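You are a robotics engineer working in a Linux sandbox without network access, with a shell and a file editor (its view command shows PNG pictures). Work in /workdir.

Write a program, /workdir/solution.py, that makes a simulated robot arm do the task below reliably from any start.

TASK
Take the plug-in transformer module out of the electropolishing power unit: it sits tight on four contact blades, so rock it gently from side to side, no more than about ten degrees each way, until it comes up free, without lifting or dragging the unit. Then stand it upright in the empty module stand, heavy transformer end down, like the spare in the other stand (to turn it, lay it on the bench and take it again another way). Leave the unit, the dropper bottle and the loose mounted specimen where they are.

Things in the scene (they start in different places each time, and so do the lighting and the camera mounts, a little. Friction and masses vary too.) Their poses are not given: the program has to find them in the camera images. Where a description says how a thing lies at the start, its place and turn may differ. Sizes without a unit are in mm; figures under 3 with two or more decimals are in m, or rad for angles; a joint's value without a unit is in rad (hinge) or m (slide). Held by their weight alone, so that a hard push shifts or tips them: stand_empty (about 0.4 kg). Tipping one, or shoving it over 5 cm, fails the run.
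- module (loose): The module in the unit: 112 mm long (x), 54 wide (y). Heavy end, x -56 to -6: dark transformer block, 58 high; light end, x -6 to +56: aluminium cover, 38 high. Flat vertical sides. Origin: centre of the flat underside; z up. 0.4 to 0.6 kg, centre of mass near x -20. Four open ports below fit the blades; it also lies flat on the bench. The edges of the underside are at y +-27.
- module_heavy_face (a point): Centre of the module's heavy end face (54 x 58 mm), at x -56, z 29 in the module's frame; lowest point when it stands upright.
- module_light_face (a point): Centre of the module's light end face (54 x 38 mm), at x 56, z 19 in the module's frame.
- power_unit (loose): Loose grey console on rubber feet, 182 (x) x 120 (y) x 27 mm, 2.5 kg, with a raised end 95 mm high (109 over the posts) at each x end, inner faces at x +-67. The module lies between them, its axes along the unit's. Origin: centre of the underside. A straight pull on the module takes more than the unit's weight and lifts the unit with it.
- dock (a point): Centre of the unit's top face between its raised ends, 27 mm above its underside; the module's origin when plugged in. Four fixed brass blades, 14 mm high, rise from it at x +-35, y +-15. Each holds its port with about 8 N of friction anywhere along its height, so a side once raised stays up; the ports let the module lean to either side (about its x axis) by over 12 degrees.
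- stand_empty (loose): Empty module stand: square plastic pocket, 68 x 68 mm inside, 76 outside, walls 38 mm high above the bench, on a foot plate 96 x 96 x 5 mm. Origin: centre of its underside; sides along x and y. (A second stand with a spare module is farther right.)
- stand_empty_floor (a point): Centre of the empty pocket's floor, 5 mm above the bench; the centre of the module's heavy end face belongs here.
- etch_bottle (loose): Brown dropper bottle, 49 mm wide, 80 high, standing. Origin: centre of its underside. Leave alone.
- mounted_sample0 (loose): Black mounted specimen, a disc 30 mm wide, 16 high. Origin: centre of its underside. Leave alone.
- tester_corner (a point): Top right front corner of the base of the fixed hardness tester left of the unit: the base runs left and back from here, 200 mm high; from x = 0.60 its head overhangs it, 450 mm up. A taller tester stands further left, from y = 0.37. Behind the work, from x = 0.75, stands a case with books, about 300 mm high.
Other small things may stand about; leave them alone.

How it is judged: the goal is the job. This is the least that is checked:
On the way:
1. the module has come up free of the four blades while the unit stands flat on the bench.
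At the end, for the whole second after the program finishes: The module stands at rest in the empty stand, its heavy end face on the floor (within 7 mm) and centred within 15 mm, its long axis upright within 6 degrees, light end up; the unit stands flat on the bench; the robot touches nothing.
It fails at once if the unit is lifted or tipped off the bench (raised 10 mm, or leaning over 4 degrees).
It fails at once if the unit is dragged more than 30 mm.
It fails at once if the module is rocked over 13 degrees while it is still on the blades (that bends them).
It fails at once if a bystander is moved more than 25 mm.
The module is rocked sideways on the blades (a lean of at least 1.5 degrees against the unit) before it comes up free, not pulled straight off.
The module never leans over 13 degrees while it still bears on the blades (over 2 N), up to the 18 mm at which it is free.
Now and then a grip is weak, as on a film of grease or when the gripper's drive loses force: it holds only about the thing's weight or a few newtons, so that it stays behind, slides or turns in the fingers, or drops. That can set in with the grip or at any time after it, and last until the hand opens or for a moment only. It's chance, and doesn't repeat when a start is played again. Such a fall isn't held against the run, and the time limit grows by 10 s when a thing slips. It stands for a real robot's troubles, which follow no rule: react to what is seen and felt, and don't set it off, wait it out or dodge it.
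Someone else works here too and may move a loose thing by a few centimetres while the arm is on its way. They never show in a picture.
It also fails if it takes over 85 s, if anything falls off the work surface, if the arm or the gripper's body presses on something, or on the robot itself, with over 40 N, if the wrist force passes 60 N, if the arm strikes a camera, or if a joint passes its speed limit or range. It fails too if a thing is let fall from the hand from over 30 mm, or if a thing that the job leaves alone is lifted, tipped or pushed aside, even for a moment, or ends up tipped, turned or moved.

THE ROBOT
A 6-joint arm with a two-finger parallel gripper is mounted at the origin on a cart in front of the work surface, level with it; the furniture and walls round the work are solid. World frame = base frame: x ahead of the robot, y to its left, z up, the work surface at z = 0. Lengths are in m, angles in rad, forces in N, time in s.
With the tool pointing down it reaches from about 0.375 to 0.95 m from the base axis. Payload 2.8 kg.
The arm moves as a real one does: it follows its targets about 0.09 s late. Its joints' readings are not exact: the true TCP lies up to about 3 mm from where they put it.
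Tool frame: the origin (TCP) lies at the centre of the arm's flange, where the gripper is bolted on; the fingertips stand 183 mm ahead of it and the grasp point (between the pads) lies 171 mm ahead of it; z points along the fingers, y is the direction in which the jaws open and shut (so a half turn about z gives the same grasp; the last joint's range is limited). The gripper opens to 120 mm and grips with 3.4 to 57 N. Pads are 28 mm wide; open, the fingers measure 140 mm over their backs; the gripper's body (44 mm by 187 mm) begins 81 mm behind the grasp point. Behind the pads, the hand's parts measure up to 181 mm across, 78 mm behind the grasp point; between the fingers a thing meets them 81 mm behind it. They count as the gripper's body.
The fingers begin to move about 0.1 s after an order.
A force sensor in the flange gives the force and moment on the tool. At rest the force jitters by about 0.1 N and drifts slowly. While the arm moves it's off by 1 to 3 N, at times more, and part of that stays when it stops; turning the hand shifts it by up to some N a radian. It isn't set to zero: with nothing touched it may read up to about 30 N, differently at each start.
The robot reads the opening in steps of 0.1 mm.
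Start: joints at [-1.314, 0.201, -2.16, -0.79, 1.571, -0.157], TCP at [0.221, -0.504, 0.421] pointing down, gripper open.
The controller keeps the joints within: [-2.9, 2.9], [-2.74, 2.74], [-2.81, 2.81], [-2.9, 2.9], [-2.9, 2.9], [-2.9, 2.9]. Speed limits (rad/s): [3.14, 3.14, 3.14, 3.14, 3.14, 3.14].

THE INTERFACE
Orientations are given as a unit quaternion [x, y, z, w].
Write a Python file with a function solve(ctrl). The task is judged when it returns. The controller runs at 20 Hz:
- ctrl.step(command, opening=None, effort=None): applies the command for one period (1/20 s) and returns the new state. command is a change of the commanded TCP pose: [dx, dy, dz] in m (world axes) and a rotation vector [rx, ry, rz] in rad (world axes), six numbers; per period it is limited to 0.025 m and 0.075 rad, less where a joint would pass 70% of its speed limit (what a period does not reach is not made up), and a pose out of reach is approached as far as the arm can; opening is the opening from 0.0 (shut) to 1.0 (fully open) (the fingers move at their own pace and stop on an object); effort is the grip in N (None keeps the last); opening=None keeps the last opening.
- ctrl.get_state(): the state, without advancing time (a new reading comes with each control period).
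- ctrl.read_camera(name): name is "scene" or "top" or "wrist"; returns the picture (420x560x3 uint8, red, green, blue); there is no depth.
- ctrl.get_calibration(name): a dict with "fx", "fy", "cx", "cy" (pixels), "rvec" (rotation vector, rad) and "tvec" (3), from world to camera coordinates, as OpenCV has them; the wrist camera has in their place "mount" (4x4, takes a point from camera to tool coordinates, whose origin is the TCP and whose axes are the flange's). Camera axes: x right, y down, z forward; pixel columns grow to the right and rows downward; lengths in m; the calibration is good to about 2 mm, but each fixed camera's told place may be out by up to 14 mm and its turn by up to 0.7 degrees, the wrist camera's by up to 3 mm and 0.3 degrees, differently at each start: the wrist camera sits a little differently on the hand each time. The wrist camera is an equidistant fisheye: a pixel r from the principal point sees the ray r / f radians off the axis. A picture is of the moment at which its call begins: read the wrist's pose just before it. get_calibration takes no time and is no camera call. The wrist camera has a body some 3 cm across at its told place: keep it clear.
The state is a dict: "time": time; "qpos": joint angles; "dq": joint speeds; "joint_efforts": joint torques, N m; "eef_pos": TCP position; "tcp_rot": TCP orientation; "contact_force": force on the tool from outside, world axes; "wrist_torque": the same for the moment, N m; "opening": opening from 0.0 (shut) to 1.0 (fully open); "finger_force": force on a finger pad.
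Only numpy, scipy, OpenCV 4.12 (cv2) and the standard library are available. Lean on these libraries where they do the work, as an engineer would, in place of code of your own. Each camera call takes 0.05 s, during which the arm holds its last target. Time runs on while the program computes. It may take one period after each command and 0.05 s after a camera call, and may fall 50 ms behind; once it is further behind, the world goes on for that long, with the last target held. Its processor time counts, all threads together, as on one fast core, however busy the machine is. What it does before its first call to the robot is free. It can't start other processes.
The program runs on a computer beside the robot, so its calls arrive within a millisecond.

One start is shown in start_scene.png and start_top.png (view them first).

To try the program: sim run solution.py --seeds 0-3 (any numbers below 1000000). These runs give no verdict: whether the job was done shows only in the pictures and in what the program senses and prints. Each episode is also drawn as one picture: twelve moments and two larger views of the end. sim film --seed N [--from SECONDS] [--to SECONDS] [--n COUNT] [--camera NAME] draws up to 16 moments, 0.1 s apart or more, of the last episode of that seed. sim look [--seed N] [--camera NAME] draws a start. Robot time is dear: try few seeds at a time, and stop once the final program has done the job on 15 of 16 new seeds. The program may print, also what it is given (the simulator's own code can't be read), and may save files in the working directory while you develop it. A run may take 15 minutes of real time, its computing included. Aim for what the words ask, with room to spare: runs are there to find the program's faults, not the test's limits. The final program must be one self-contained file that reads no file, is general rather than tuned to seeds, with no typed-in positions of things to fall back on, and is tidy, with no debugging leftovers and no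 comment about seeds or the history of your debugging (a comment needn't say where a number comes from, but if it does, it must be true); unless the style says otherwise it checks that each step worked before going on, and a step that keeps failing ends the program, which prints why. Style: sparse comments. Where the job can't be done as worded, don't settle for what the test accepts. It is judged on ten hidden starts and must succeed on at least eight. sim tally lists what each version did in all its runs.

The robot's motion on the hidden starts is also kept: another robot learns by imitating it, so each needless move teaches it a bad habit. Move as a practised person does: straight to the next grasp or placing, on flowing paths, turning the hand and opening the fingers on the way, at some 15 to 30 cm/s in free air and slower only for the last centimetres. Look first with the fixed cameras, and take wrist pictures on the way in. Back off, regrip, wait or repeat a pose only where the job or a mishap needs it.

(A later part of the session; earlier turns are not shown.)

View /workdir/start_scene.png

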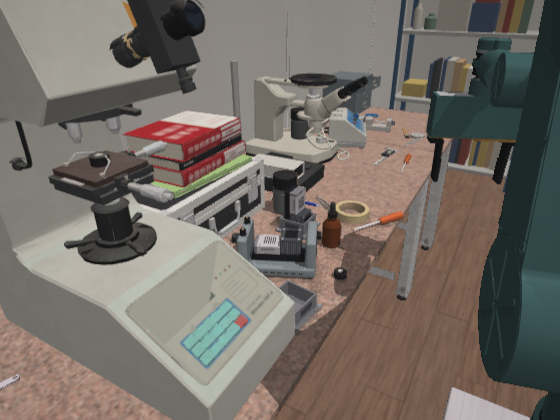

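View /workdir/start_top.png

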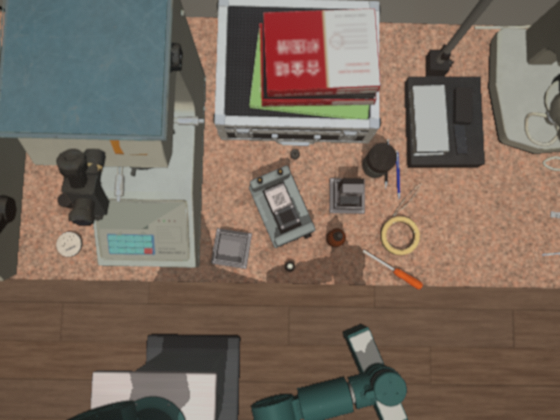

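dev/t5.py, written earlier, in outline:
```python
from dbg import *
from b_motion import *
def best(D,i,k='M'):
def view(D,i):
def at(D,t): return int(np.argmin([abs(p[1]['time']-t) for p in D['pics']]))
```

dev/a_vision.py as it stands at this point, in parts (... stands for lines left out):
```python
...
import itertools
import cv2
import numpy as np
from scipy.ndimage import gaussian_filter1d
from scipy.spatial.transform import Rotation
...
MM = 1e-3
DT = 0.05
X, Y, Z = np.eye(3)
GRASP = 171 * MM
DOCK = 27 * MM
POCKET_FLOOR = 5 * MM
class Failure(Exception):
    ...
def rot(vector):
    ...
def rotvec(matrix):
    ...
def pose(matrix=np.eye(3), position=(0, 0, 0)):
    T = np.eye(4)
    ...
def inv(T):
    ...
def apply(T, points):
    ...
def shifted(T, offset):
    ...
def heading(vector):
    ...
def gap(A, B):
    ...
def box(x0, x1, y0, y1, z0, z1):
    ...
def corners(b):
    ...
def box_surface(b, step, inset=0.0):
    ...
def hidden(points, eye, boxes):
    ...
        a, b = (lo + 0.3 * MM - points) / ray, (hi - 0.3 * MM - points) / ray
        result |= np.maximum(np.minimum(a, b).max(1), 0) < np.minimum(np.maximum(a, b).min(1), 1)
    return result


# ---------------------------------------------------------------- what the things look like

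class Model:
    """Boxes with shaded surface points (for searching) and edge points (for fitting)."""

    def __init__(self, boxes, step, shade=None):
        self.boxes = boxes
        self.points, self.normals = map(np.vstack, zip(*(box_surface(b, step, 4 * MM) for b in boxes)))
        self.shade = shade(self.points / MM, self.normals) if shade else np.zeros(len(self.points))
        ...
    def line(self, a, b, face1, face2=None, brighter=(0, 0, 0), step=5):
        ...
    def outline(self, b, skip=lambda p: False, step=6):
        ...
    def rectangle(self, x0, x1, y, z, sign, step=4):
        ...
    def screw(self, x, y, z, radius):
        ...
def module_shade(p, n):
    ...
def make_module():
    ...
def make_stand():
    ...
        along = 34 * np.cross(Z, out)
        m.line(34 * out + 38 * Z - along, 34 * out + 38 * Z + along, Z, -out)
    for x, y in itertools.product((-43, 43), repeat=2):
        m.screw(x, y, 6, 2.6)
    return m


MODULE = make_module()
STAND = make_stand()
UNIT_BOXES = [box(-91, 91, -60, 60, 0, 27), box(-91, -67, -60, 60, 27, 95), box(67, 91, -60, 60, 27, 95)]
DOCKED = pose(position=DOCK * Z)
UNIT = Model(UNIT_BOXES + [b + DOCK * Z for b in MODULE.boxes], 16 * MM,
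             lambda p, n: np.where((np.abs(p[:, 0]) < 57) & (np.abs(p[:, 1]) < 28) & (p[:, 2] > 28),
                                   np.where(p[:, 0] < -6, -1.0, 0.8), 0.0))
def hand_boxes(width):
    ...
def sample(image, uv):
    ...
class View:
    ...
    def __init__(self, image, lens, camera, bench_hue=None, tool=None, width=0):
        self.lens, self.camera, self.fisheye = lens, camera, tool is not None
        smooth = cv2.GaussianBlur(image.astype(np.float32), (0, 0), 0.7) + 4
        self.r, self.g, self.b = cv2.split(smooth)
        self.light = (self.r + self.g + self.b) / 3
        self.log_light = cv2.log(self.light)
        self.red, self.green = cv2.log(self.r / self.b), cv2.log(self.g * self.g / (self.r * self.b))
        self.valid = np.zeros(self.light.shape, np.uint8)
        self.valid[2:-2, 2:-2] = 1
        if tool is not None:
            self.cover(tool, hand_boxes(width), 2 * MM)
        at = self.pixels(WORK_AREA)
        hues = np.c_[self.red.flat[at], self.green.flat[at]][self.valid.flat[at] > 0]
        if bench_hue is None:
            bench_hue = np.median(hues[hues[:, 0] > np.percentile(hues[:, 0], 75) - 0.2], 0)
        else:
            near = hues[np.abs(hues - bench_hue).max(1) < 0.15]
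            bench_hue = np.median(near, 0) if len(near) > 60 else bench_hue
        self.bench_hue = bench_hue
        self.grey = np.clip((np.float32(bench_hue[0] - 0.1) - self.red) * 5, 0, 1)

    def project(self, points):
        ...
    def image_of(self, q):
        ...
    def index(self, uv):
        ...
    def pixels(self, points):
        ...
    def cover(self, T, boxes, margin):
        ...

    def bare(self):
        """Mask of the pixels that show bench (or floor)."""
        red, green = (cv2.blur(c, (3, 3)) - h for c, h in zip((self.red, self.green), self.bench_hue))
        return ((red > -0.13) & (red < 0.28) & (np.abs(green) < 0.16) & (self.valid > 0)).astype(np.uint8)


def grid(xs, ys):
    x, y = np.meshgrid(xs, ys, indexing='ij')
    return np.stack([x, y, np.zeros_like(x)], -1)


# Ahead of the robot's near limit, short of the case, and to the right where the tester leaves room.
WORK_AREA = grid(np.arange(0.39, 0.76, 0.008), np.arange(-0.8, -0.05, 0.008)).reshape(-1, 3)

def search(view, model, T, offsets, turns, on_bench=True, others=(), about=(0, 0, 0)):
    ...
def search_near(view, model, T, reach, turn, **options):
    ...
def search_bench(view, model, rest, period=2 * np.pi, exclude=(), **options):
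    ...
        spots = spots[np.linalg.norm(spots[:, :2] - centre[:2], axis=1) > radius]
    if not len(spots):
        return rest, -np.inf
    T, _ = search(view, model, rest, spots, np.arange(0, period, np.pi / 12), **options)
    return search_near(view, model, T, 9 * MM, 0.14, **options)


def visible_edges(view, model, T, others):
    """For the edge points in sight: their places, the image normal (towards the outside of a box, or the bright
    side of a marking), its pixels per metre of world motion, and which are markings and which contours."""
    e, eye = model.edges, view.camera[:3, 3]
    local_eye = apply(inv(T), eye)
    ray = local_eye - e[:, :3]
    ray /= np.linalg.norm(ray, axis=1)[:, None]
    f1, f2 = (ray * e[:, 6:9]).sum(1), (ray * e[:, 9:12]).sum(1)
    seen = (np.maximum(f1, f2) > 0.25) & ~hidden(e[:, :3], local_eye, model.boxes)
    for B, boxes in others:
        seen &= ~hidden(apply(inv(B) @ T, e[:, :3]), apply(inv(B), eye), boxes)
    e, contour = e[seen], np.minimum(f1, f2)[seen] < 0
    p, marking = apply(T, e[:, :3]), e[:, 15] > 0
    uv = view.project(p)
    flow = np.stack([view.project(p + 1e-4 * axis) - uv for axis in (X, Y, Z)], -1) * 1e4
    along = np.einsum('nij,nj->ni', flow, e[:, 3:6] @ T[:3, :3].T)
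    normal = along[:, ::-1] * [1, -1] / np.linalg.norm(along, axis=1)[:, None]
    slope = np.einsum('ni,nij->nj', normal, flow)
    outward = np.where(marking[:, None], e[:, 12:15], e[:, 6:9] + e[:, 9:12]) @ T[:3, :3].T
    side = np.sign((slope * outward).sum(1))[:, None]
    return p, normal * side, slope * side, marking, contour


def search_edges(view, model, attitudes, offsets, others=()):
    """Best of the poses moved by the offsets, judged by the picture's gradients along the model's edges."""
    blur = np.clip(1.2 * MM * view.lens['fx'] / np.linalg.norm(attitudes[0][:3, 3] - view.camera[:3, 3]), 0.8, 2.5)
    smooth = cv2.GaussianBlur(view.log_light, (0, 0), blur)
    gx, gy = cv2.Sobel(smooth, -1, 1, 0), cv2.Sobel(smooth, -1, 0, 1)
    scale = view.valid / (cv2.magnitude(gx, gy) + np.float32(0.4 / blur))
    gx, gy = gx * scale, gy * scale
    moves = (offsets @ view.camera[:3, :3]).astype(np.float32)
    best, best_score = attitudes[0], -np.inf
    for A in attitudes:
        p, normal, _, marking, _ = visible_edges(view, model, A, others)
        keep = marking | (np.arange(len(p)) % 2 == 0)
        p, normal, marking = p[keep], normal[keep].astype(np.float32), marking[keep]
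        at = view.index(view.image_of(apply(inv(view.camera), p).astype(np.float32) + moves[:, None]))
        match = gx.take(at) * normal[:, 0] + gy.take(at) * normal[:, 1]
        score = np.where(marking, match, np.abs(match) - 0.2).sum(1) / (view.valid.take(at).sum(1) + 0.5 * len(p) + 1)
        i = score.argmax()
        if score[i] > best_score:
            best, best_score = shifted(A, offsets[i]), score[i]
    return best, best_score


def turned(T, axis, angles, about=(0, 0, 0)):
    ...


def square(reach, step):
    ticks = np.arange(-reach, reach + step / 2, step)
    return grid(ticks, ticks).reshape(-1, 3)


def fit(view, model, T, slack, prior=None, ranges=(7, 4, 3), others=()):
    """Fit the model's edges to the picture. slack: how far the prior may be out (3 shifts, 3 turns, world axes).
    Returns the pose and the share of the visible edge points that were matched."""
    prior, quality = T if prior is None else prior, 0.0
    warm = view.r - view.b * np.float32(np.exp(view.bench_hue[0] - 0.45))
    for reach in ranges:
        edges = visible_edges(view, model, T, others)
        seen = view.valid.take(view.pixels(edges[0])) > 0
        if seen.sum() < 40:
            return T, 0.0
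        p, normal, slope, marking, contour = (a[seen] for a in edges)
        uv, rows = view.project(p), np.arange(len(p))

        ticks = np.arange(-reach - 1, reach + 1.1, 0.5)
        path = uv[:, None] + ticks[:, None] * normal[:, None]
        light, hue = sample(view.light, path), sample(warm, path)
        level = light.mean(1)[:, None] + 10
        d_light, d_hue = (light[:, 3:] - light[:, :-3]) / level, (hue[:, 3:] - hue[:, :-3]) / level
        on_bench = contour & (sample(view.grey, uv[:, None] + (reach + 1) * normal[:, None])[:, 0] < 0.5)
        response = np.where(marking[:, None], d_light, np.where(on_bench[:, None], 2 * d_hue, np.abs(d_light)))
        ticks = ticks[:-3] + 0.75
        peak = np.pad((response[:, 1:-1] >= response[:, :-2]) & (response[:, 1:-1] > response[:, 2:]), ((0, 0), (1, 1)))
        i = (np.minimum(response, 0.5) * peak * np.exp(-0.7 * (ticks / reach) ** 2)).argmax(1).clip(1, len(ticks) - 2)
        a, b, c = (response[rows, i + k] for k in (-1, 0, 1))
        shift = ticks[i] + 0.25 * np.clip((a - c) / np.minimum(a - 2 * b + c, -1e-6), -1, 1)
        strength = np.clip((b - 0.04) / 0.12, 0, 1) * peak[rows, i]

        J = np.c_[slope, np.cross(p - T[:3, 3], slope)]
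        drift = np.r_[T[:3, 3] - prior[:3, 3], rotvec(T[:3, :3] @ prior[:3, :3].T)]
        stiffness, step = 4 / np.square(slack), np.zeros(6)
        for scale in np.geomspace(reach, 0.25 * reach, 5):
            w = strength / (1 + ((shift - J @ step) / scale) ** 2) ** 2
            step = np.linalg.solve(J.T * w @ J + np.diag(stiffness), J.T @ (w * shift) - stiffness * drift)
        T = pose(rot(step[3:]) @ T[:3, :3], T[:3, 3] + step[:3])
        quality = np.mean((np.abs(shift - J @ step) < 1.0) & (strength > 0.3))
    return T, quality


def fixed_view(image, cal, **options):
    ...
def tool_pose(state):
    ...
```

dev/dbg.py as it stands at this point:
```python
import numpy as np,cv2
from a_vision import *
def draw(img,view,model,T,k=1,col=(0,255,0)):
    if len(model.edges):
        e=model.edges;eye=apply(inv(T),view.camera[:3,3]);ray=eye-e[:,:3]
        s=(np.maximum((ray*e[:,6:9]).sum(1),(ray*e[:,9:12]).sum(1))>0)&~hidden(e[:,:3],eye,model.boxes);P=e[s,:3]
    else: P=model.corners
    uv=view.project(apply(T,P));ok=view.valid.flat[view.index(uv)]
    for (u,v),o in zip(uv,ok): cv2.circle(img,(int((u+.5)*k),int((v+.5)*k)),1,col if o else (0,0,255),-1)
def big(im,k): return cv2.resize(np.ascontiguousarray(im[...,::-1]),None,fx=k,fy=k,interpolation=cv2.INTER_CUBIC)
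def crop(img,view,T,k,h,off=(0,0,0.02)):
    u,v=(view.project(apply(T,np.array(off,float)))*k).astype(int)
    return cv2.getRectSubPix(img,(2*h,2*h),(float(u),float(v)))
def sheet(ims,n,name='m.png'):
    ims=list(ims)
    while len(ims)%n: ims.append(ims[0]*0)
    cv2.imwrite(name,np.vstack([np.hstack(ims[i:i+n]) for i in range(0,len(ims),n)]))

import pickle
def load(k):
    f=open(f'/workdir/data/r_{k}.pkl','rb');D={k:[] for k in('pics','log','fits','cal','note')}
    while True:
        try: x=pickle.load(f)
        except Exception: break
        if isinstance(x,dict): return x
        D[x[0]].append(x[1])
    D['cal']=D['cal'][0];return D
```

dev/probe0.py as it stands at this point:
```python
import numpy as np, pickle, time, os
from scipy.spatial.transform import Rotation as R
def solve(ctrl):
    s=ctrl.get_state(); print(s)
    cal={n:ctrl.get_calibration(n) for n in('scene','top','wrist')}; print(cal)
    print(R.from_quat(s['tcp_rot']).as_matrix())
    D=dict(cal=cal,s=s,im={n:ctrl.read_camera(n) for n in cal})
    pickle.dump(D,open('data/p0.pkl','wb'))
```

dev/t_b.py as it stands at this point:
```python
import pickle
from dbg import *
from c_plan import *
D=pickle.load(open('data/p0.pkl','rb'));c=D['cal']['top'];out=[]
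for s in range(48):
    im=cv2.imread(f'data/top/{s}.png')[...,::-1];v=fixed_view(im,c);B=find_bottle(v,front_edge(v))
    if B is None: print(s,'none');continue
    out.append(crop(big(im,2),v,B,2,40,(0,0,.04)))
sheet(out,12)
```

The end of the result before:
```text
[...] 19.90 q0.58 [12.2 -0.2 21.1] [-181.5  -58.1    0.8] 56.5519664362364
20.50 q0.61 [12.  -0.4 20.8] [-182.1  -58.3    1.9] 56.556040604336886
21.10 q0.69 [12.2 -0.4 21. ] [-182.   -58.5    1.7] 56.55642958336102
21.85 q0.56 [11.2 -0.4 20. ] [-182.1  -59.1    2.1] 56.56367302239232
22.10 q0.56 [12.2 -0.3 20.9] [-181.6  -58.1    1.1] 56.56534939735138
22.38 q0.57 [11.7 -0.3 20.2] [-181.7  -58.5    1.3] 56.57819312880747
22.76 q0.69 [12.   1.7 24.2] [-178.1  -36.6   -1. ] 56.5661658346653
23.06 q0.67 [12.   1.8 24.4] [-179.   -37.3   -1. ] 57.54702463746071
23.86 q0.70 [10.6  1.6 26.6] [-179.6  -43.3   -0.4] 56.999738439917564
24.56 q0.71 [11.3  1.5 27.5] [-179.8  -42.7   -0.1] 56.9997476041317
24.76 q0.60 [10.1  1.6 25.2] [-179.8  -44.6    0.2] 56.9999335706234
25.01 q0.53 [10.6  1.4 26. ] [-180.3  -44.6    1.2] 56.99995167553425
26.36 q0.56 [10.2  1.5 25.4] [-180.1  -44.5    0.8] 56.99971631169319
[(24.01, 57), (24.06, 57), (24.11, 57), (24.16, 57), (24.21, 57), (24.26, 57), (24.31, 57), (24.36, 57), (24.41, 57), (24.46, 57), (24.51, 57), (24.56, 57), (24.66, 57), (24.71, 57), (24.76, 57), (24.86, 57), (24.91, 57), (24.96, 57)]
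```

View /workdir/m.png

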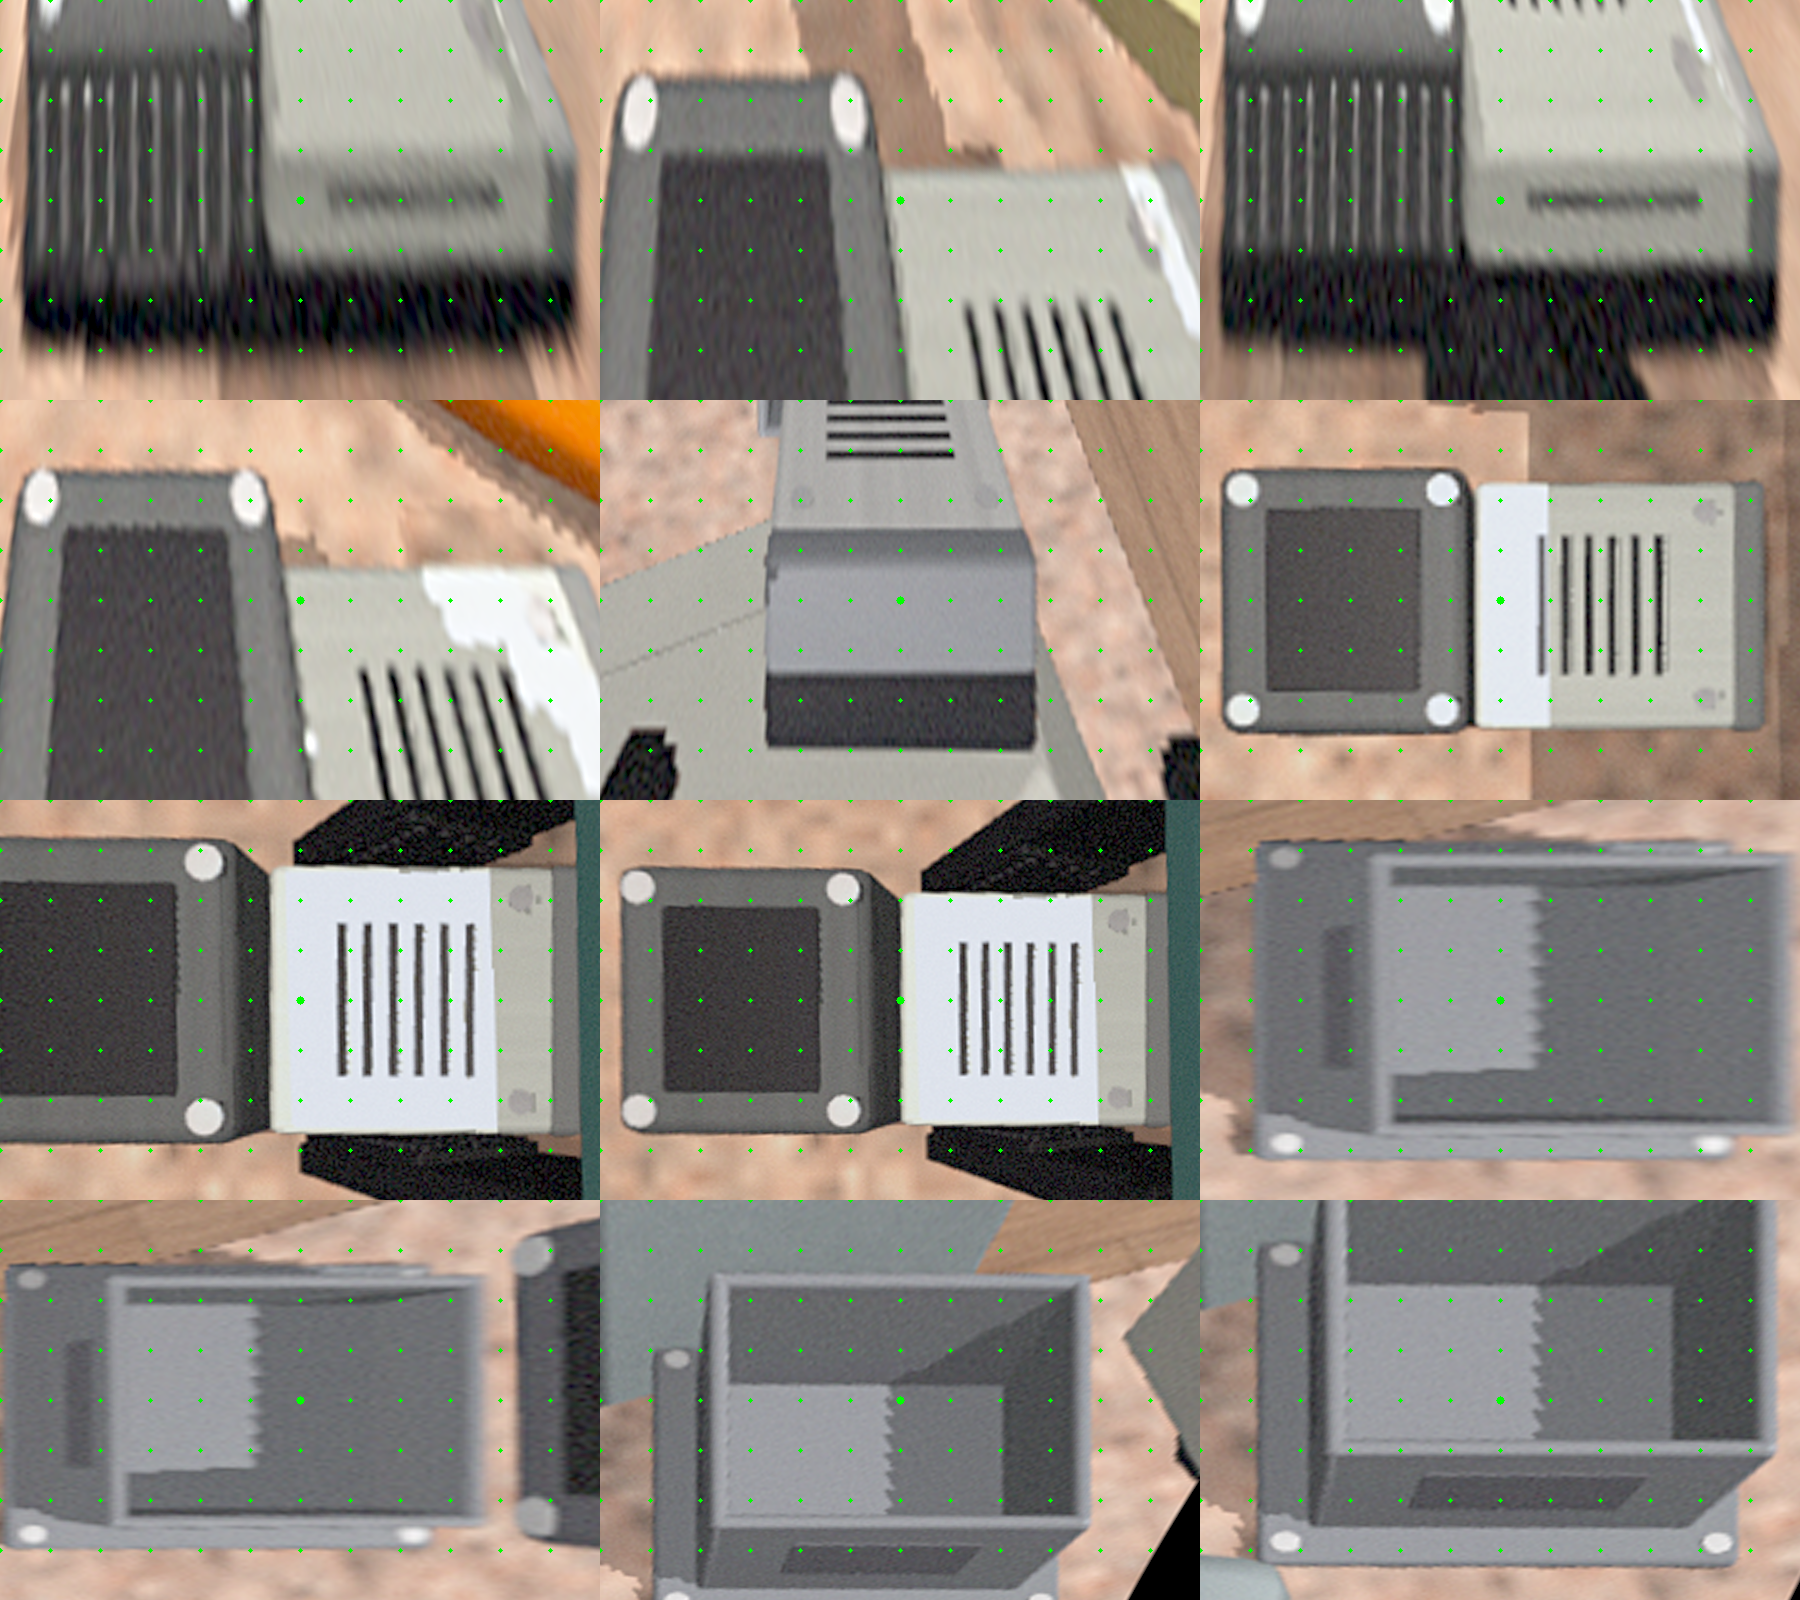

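```bash
cd /workdir; python3 - <<'E'
s=open('dev/a_vision.py').read()
a=s.index("class Model:");b=s.index("MODULE = make_module()")
s=s[:a]+'''MARKING, CORNER, CONTOUR_ONLY = range(3)
EDGE = np.dtype([(name, float, 3) for name in ('point', 'along', 'face1', 'face2', 'outward')] + [('radius', float), ('kind', int)])


class Model:
    """Boxes with shaded surface points (for searching) and edge points (for fitting). Sizes are given in mm."""

    def __init__(self, boxes, step, shade=None):
        self.boxes = boxes
        self.points, self.normals = map(np.vstack, zip(*(box_surface(b, step, 4 * MM) for b in boxes)))
        self.shade = shade(self.points / MM, self.normals) if shade else np.zeros(len(self.points))
        self.corners = np.vstack([corners(b) for b in boxes])
        self.edges = np.zeros(0, EDGE)

    def line(self, a, b, faces, outward, radius, kind, step):
        a, b = np.array(a, float), np.array(b, float)
        length = np.linalg.norm(b - a)
        places = np.linspace(a, b, max(2, int(length / step)) + 2)[1:-1] * MM
        rows = [(place, (b - a) / length, *faces, outward, radius * MM, kind) for place in places]
        self.edges = np.r_[self.edges, np.array(rows, EDGE)]

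    def marking(self, a, b, face, brighter, step=4):
        self.line(a, b, (face, face), brighter, 0, MARKING, step)

    def corner(self, a, b, face1, face2, radius, kind=CORNER, step=6):
        inset = radius * (face1 + face2)
        self.line(a - inset, b - inset, (face1, face2), (face1 + face2) / np.sqrt(2), radius, kind, step)

    def outline(self, b, radius, kind=CORNER, skip=lambda p: False, step=6):
        for axis, s, t in itertools.product(range(3), range(2), range(2)):
            i, j = (axis + 1) % 3, (axis + 2) % 3
            ends = np.round(b / MM)
            ends[:, i], ends[:, j] = ends[s, i], ends[t, j]
            if not skip(ends.mean(0)):
                self.corner(*ends, np.eye(3)[i] * (2 * s - 1), np.eye(3)[j] * (2 * t - 1), radius, kind, step)

    def dark_patch(self, centre, u, v, face):
        for a, b in ((u, v), (-u, v), (v, u), (-v, u)):
            self.marking(centre + a - b, centre + a + b, face, a / np.linalg.norm(a))

    def screw(self, centre, radius):
        for angle in np.arange(8) * np.pi / 4:
            out = rot(angle * Z) @ X
            row = ((centre + radius * out) * MM, np.cross(Z, out), Z, Z, -out, 0, MARKING)
            self.edges = np.r_[self.edges, np.array([row], EDGE)]


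def module_shade(p, n):
    x, y, z = p.T
    shade = np.where(x < -5.9, -0.7, np.where(x < 50, 0.9, 0.0))
    shade[(n[:, 2] > 0) & (np.abs(x + 31) < 15) & (np.abs(y) < 18)] = -1.3
    shade[(n[:, 2] > 0) & (np.abs(x - 21) < 13) & (np.abs(y) < 15)] = 0.6
    shade[z < 15] = -1.5
    return shade


def make_module():
    m = Model([box(-56, -6, -27, 27, 0, 58), box(-6, 56, -27, 27, 0, 38)], 10 * MM, module_shade)
    m.outline(m.boxes[0], 3, CONTOUR_ONLY, lambda p: p[2] == 0 or (p[0] == -6 and p[2] < 58))
    m.outline(m.boxes[1], 1.5, CONTOUR_ONLY, lambda p: p[2] == 0 or p[0] == -6)
    m.outline(box(-56, 56, -27, 27, 0, 15), 0.5, CONTOUR_ONLY, lambda p: p[2] > 0)
    m.dark_patch(np.array([-31, 0, 58.3]), 15 * X, 18 * Y, Z)
    for x, y in itertools.product((-51, -11), (-22, 22)):
        m.screw(np.array([x, y, 58.8]), 3.2)
    m.marking((7.5, -15, 38), (7.5, 15, 38), Z, -X)
    m.marking((34.5, -15, 38), (34.5, 15, 38), Z, X)
    m.marking((50, -26, 38), (50, 26, 38), Z, -X)
    m.marking((-6, -26, 38), (-6, 26, 38), Z, X)
    m.marking((56, -27, 15), (56, 27, 15), X, Z)
    for side in (-1, 1):
        y = 27 * side
        m.marking((3.5, 15 * side, 38), (38.5, 15 * side, 38), Z, side * Y, 5.5)
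        m.marking((-6, y, 15), (-6, y, 38), side * Y, X)
        m.marking((50, y, 15), (50, y, 38), side * Y, -X)
        m.marking((-6, y, 15), (50, y, 15), side * Y, Z)
        m.marking((6, y, 31.2), (40, y, 31.2), side * Y, Z, 6)
        m.marking((6, y, 28.8), (40, y, 28.8), side * Y, -Z, 6)
        m.marking((-6, y, 38), (-6, y, 56), side * Y, -X, 1000)
    return m


def make_stand():
    walls = [box(-38, 38, 34, 38, 5, 38), box(-38, 38, -38, -34, 5, 38),
             box(34, 38, -38, 38, 5, 38), box(-38, -34, -38, 38, 5, 38)]
    m = Model([box(-48, 48, -48, 48, 0, 5)] + walls, 14 * MM)
    m.outline(m.boxes[0], 1, CONTOUR_ONLY, step=4)
    m.outline(box(-38, 38, -38, 38, 5, 38), 1, CORNER, lambda p: p[2] == 5, step=4)
    for out in (X, Y, -X, -Y):
        along = 34 * np.cross(Z, out)
        m.corner(34 * out + 38 * Z - along, 34 * out + 38 * Z + along, Z, -out, 1)
    for x, y in itertools.product((-43, 43), repeat=2):
        m.screw(np.array([x, y, 5.8]), 2.9)
    return m


'''+s[b:]
s=s.replace("        m.marking((-6, y, 38), (-6, y, 56), side * Y, -X, 1000)\n","")
a=s.index("def visible_edges");b=s.index("def search_edges")
s=s[:a]+'''def visible_edges(view, model, T, others):
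    """For the edge points in sight: their places, the image normal (towards the outside of a box, or the bright
    side of a marking), its pixels per metre of world motion, and which are markings and which contours."""
    e, eye = model.edges, view.camera[:3, 3]
    local_eye = apply(inv(T), eye)
    ray = local_eye - e['point']
    ray /= np.linalg.norm(ray, axis=1)[:, None]
    f1, f2 = (ray * e['face1']).sum(1), (ray * e['face2']).sum(1)
    contour = np.minimum(f1, f2) < 0.05
    grazing = np.cross(e['along'], ray)
    grazing *= (np.sign((grazing * e['outward']).sum(1)) / (np.linalg.norm(grazing, axis=1) + 1e-9))[:, None]
    outward = np.where(contour[:, None], grazing, e['outward'])
    p = e['point'] + e['radius'][:, None] * outward
    seen = (np.maximum(f1, f2) > 0.25) & (contour | (e['kind'] != CONTOUR_ONLY))
    seen &= ~hidden(e['point'] + 1.42 * e['radius'][:, None] * e['outward'], local_eye, model.boxes)
    for B, boxes in view.fingers + list(others):
        seen &= ~hidden(apply(inv(B) @ T, p), apply(inv(B), eye), boxes)
    e, p = e[seen], apply(T, p[seen])
    uv = view.project(p)
    flow = np.stack([view.project(p + 1e-4 * axis) - uv for axis in (X, Y, Z)], -1) * 1e4
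    along = np.einsum('nij,nj->ni', flow, e['along'] @ T[:3, :3].T)
    normal = along[:, ::-1] * [1, -1] / np.linalg.norm(along, axis=1)[:, None]
    slope = np.einsum('ni,nij->nj', normal, flow)
    side = np.sign((slope * (outward[seen] @ T[:3, :3].T)).sum(1))[:, None]
    return p, normal * side, slope * side, e['kind'] == MARKING, contour[seen]


'''+s[b:]
s=s.replace("""        if tool is not None:
            self.cover(tool, hand_boxes(width), 2 * MM)
""","""        self.fingers = []
        if tool is not None:
            body, *fingers = hand_boxes(width)
            self.cover(tool, [body], 2 * MM)
            self.fingers = [(tool, fingers)]
        self.beyond_body = self.valid.copy()
        for _, fingers in self.fingers:
            self.cover(tool, fingers, 2 * MM)
""")
s=s.replace("scale = view.valid / (","scale = view.beyond_body / (").replace("/ (view.valid.take(at).sum(1) + 0.5","/ (view.beyond_body.take(at).sum(1) + 0.5")
s=s.replace("seen = view.valid.take(view.pixels(edges[0])) > 0","seen = view.beyond_body.take(view.pixels(edges[0])) > 0")
s=s.replace("prior=None, ranges=(7, 4, 3), others=()):","prior=None, ranges=(7, 4, 3), others=(), axes=np.eye(3)):").replace("(3 shifts, 3 turns, world axes)","(3 shifts and 3 turns, in `axes`)")
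s=s.replace("    warm = view.r","    frame = np.kron(np.eye(2), axes)\n    stiffness = frame @ np.diag(4 / np.square(slack)) @ frame.T\n    warm = view.r")
s=s.replace("stiffness, step = 4 / np.square(slack), np.zeros(6)","step, trust = np.zeros(6), np.where(marking | on_bench, 1, 0.4)").replace("w = strength / (1","w = trust * strength / (1").replace("J.T * w @ J + np.diag(stiffness), J.T @ (w * shift) - stiffness * drift","J.T * w @ J + stiffness, J.T @ (w * shift) - stiffness @ drift")
s=s.replace("quality = np.mean((np.abs(shift - J @ step) < 1.0) & (strength > 0.3))","quality = trust @ ((np.abs(shift - J @ step) < 1.0) & (strength > 0.3)) / trust.sum()\n        #DBG")
s=s.replace("if seen.sum() < 40:","if seen.sum() < 30:")
open('dev/a_vision.py','w').write(s)
s=open('dev/dbg.py').read()
a=s.index("    if len(model.edges)");b=s.index("    uv=view.project")
s=s[:a]+"    P=apply(inv(T),visible_edges(view,model,T,())[0])\n"+s[b:]
s=s.replace("view.valid.flat","view.beyond_body.flat")
open('dev/dbg.py','w').write(s)
E
cat > dev/t6.py <<'E'
import sys
from t5 import *
import collections
src=open('dev/a_vision.py').read().replace("#DBG","LAST[:]=[apply(inv(T),p),(shift-J@step)/np.linalg.norm(slope,axis=1)*1e3,strength,marking,slope@T[:3,:3],on_bench]")
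g={'LAST':[]};exec(src,g)
res=collections.defaultdict(list);qs=[]
for k,t1 in((0,9),(1,4.5),(2,24),(3,25)):
  D=load(k)
  for i,(n,st,im) in enumerate(D['pics']):
    for kind in 'MS':
      b=best(D,i,kind)
      if not b or b[3]<.55 or st['time']>t1: continue
      v,_=view(D,i)
      m=best(D,i,'M');oth=[(m[2],MODULE.boxes)] if kind=='S' and m else []
      M,q=g['fit'](v,g['MODULE' if kind=='M' else 'STAND'],b[2],[.02]*3+[.2]*3,ranges=(5,3,3),others=oth)
      print(k,'%.2f'%st['time'],kind,'%.2f -> %.2f'%(b[3],q),M[:3,3]*1e3,np.degrees(np.arcsin(M[2,:2])),apply(inv(M)@tool_pose(st),GRASP*Z)*1e3 if st['opening']<.5 and kind=='M' else '')
      for p,r,s,mk,sl,ob in zip(*g['LAST']):
        x,y,z=p*1e3;d=np.abs(sl[:2]).argmax()
        if s<.3 or abs(r)>1.5: continue
        if kind=='S': key='S screw' if mk else 'S %s %s'%('plate' if z<6 else 'wall','bench' if ob else 'other')
        elif not mk: key='contour %s %s'%('heavy' if x<-6 and z>4 else 'cover' if z>4 else 'base','bench' if ob else 'other')
        elif z>58.6: key='screw x%d dir%d %d %d'%(-51 if x<-31 else -11,d,np.sign(sl[d])*(np.sign(y) if d else 1),0)
        elif z>57: key='label %s'%('y' if d else 'x%d'%np.sign(sl[0]))
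        elif z>37: key='cover %s'%('y' if d else 'x%d'%round(x/2*2))
        else: key='side z%d'%z if abs(sl[2])>abs(sl[0]) else 'side x'
        res[key].append(r)
for k in sorted(res): 
  if len(res[k])>15: print(k,len(res[k]),'%.2f %.2f'%(np.median(res[k]),np.std(res[k])))
E
python3 dev/t6.py
```

```text
0 1.54 M 0.75 -> 0.89 [ 598.4 -281.1   24.2] [ 0.6 -0. ] 
0 1.89 M 0.80 -> 0.93 [ 597.1 -282.5   25.1] [0.1 0.3] 
0 2.29 M 0.76 -> 0.92 [ 596.  -282.5   25.7] [ 0.3 -0.1] 
0 3.34 M 0.63 -> 0.86 [ 595.7 -282.    27.8] [ 0.8 -0. ] [-20.3   0.5  29.2]
0 3.89 M 0.70 -> 0.51 [ 591.6 -278.8   31. ] [6.2 1.2] [-22.2   1.   27.7]
1 1.52 M 0.77 -> 0.89 [ 598.4 -281.3   24.5] [ 0.5 -0. ] 
1 1.87 M 0.81 -> 0.94 [ 597.1 -282.4   25. ] [0.2 0.2] 
1 2.27 M 0.75 -> 0.90 [ 596.1 -282.6   25.8] [ 0.2 -0. ] 
1 3.32 M 0.60 -> 0.84 [ 595.7 -281.9   27.8] [ 0.8 -0.1] [-20.3   0.5  29.1]
1 3.87 M 0.71 -> 0.87 [ 594.9 -283.3   30. ] [0.6 5.2] [-20.5   0.5  27.9]
1 4.12 M 0.63 -> 0.85 [ 594.9 -283.3   30.4] [0.7 5.8] [-20.7   0.6  27.5]
1 4.37 M 0.59 -> 0.84 [ 594.8 -283.5   30.2] [0.5 5.7] 
2 2.01 M 0.85 -> 0.89 [ 579.7 -307.2   24. ] [ 0.4 -0. ] 
2 2.41 M 0.88 -> 0.93 [ 578.3 -307.8   24.3] [ 0.5 -0.1] 
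2 3.46 M 0.60 -> 0.91 [ 579.9 -309.6   26.4] [0.2 0.1] [-19.5   1.4  30. ]
2 3.51 S 0.89 -> 0.15 [ 486.4 -505.8   -2. ] [-0.4  1.2] 
2 4.01 M 0.60 -> 0.90 [ 579.9 -309.8   28.6] [0.3 5.9] [-19.6   1.4  30. ]
2 4.76 M 0.61 -> 0.90 [ 580.4 -310.9   35. ] [ 0.5 -5.9] [-19.5   1.4  29.9]
2 5.51 M 0.61 -> 0.89 [ 579.5 -308.8   36.6] [-0.5  6.4] [-19.5   1.4  30.1]
2 5.86 M 0.60 -> 0.92 [ 585.8 -312.8   46.1] [0.3 3.6] [-19.5   1.4  30. ]
2 6.16 M 0.60 -> 0.92 [ 582.7 -311.3   55.9] [0.2 1.3] [-19.5   1.4  30. ]
2 6.16 S 0.86 -> 0.88 [ 485.1 -507.9    2.3] [-0.8 -0.6] 
2 6.96 M 0.61 -> 0.89 [ 560.5 -367.6  141.3] [-0.   1.5] [-19.5   1.5  30.2]
2 6.96 S 0.79 -> 0.85 [ 485. -508.    1.] [2.9 0.2] 
2 7.61 M 0.64 -> 0.93 [ 517.9 -515.8  118.4] [-0.5  0.4] [-19.5   1.4  30.2]
2 8.56 M 0.59 -> 0.94 [ 471.  -727.    85.1] [-0.1 -0.5] [-19.7   1.5  30.2]
2 11.36 M 0.88 -> 0.98 [ 469.  -735.4   -1.7] [0.6 0. ] 
2 12.56 M 0.79 -> 0.92 [ 469.4 -736.    -1.6] [ 1.  -0.2] 
2 13.86 M 0.88 -> 0.98 [ 468.7 -735.    -0.3] [0.7 0.9] 
2 15.56 M 0.86 -> 0.92 [ 468.7 -737.1   -1.7] [ 0.2 -0.2] 
2 17.36 M 0.78 -> 0.96 [ 467.6 -735.5   -1.6] [0.7 0.7] 
2 19.51 M 0.72 -> 0.99 [ 470.3 -738.5   -1.2] [ 0.6 -0.7] 
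2 21.31 M 0.87 -> 0.94 [ 469.1 -735.    -2.8] [0.8 0.4] 
2 21.71 M 0.79 -> 0.98 [ 469.5 -736.1   -1.8] [ 0.8 -0.3] 
2 22.76 M 0.69 -> 0.96 [ 472.6 -737.4    0. ] [ 0.3 -0.4] [12.1  1.7 23.2]
2 23.06 M 0.67 -> 0.92 [ 472.3 -734.6    2.3] [ 1.5 -0.6] [12.   1.8 23.4]
2 23.86 M 0.70 -> 0.93 [ 475.5 -642.7   74.1] [35.6  0.8] [11.   1.8 26.5]
3 2.05 M 0.61 -> 0.72 [ 508.9 -354.3   24.7] [ 4.  -0.1] 
3 2.40 M 0.63 -> 0.74 [ 510.3 -355.3   22.7] [3.  0.4] 
3 2.80 M 0.81 -> 0.94 [ 510.4 -355.7   22. ] [1.  0.5] 
3 3.85 M 0.72 -> 0.89 [ 511.5 -356.3   25.4] [1.  0.6] [-20.3  -0.5  30.3]
3 3.90 S 0.80 -> 0.07 [ 431.4 -172.1   -5. ] [-2.3 -1.6] 
3 4.40 M 0.69 -> 0.88 [ 512.2 -356.7   28.6] [1.1 6.7] [-20.4  -0.4  30.1]
3 5.15 M 0.72 -> 0.67 [ 506.4 -358.9   33.7] [ 4.9 -6.6] [-22.7   0.   28.4]
3 5.40 M 0.76 -> 0.68 [ 506.8 -359.1   33.7] [ 5.  -6.8] [-22.8  -0.2  28.6]
3 5.65 M 0.65 -> 0.91 [ 509.2 -354.8   29.7] [ 0.1 -6.7] 
3 5.65 S 0.67 -> 0.90 [ 434.4 -171.3   -2.5] [-0.8  0.2] 
3 6.25 M 0.74 -> 0.92 [ 508.9 -354.7   29.5] [ 0.4 -6.5] [-15.2  -0.5  30.1]
3 6.35 S 0.67 -> 0.90 [ 434.2 -171.2   -2.5] [-0.8  0.2] 
3 7.10 M 0.73 -> 0.91 [ 509.7 -355.1   32.2] [0.2 5.2] [-15.2  -0.4  30.1]
3 7.85 M 0.70 -> 0.95 [ 506.9 -353.9   33.1] [-0.1 -7.6] [-15.2  -0.5  30.1]
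3 8.25 M 0.73 -> 0.95 [ 513.7 -354.9   42.8] [ 0.5 -3.3] [-15.2  -0.5  30.2]
3 8.55 M 0.72 -> 0.93 [ 512.4 -354.1   54.5] [ 0.4 -0.4] [-15.3  -0.4  30.2]
3 8.55 S 0.69 -> 0.90 [ 434.8 -171.6   -1.4] [-0.9  0. ] 
3 9.60 M 0.74 -> 0.97 [ 497.1 -441.   155.6] [-1.4 -1.2] [-15.3  -0.4  30.3]
3 9.60 S 0.55 -> 0.77 [ 434.  -170.2   -9.6] [0.8 1.8] 
3 10.65 M 0.74 -> 0.97 [ 554.7 -678.5   70.7] [-5.6  1.3] [-15.5  -0.5  30.5]
3 15.25 M 0.95 -> 1.00 [ 566.3 -704.8    0.1] [-0.2 -5.9] 
3 15.80 M 0.91 -> 0.90 [ 566.5 -703.5   -1.2] [ 1.4 -5.9] 
3 16.15 M 0.85 -> 0.96 [ 567.7 -701.9   -0.3] [ 0.3 -6.5] 
3 16.50 M 0.83 -> 0.99 [ 569.6 -700.3   -2.2] [-0.9 -6.4] 
3 17.60 M 0.63 -> 0.87 [ 571.6 -703.3    0.3] [-0.9 -5.8] [13.3 -0.2 22. ]
3 17.90 M 0.57 -> 0.85 [ 569.2 -701.8    0.9] [-0.3 -6.2] [13.4 -0.3 22.2]
3 18.65 M 0.65 -> 0.85 [ 566.5 -676.3  133.2] [ 4.1 -6.7] [13.1 -0.4 21.8]
3 19.30 M 0.62 -> 0.89 [ 537.7 -572.6  149.9] [21.2 -7. ] [13.1 -0.2 21.7]
3 19.90 M 0.58 -> 0.84 [ 507.8 -468.2  168.2] [38.6 -5.8] [13.  -0.2 21.6]
3 20.50 M 0.61 -> 0.81 [ 481.4 -357.9  185. ] [55.  -4.5] [13.3 -0.1 21.8]
3 21.10 M 0.69 -> 0.85 [ 460.5 -248.2  205.3] [72.1 -2. ] [13.1 -0.4 21.8]
3 21.85 M 0.56 -> 0.81 [ 447.9 -146.3  206. ] [87.8 -1. ] [13.2 -0.3 21.7]
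3 21.85 S 0.69 -> 0.83 [ 435.2 -165.8   -3.1] [-0.2  0.6] 
3 22.10 M 0.56 -> 0.83 [ 449.3 -147.1  154.7] [87.8 -1.2] [13.1 -0.2 21.6]
3 22.10 S 0.68 -> 0.85 [ 435.1 -164.9   -2.1] [ 0.7 -2.7] 
3 22.38 M 0.57 -> 0.83 [ 450.3 -144.   119.5] [88.1 -1. ] [12.9 -0.4 21.5]
3 22.38 S 0.68 -> 0.86 [ 435.1 -164.9   -2.3] [ 0.6 -0.5] 
3 24.23 M 0.75 -> 0.76 [ 447.1 -135.5   58.2] [89.   0.2] 
S plate bench 542 -0.01 0.27
S plate other 29 0.08 0.67
S screw 189 0.00 0.49
S wall bench 206 0.06 0.31
S wall other 655 -0.02 0.60
contour base other 43 0.47 0.28
contour cover bench 382 -0.02 0.40
contour cover other 529 -0.32 0.40
contour heavy bench 545 -0.11 0.27
contour heavy other 1193 -0.08 0.45
cover x-6 285 0.54 0.37
cover x34 126 0.08 0.26
cover x35 119 0.15 0.27
cover x50 408 0.01 0.16
cover x7 128 0.23 0.13
cover x8 187 0.12 0.26
cover y 632 0.17 0.17
label x-1 575 0.09 0.26
label x1 574 0.16 0.34
label y 967 0.25 0.18
screw x-11 dir0 -1 0 199 0.31 0.43
screw x-11 dir0 1 0 260 -0.11 0.26
screw x-11 dir1 -1 0 244 0.26 0.35
screw x-11 dir1 1 0 263 -0.05 0.26
screw x-51 dir0 -1 0 221 -0.06 0.22
screw x-51 dir0 1 0 216 0.14 0.24
screw x-51 dir1 -1 0 225 0.19 0.24
screw x-51 dir1 1 0 236 -0.02 0.15
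side x 40 0.16 0.79
side z15 34 0.54 0.17
```

```bash
cd /workdir; python3 - <<'E'
s=open('dev/a_vision.py').read()
s=s.replace("[-31, 0, 58.3]","[-31, 0, 59.0]").replace("[x, y, 58.8]), 3.2","[x, y, 59.5]), 3.2").replace("(-6, -26, 38), (-6, 26, 38)","(-5.5, -26, 38), (-5.5, 26, 38)")
s=s.replace('''

def grid(xs''','''
    def streaks(self):
        """Mask of thin things too faint for bare(): lines that are greyer than the bench on both sides."""
        hue = np.maximum(self.red - self.green, np.float32(self.bench_hue[0] - self.bench_hue[1] - 0.3))
        response = np.zeros_like(hue)
        for angle in np.arange(8) * np.pi / 8:
            along = np.array([np.cos(angle), np.sin(angle)])
            ends = [np.round(16 * (6 + k * 6 * along)).astype(int).tolist() for k in (-1, 1)]
            kernel = cv2.line(np.zeros((13, 13), np.uint8), *ends, 255, 1, cv2.LINE_AA, 4).astype(np.float32)
            line = cv2.filter2D(hue, -1, kernel / kernel.sum())
            du, dv = np.round(4 * along).astype(int)
            flanks = np.minimum(np.roll(line, (du, -dv), (0, 1)), np.roll(line, (-du, dv), (0, 1)))
            response = np.maximum(response, flanks - line)
        return response


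def grid(xs''')
open('dev/a_vision.py','w').write(s)
E
cat > dev/t7.py <<'E'
import time
from dbg import *
c=pickle.load(open('data/p0.pkl','rb'))['cal']['top'];out=[]
for s in list(range(0,48,2))[:21]+[11,25,15]:
    im=cv2.imread(f'data/top/{s}.png')[...,::-1];v=fixed_view(im,c);t=time.process_time();r=v.streaks();t=time.process_time()-t
    o=cv2.applyColorMap(np.uint8(np.clip(r/.1,0,1)*255),cv2.COLORMAP_TURBO)
    out+= [big(im,1)[140:290,270:480],o[140:290,270:480]]
print(t);sheet(out,8)
E
python3 dev/t7.py
```

View /workdir/m.png

```text
0.06936822599999992
```

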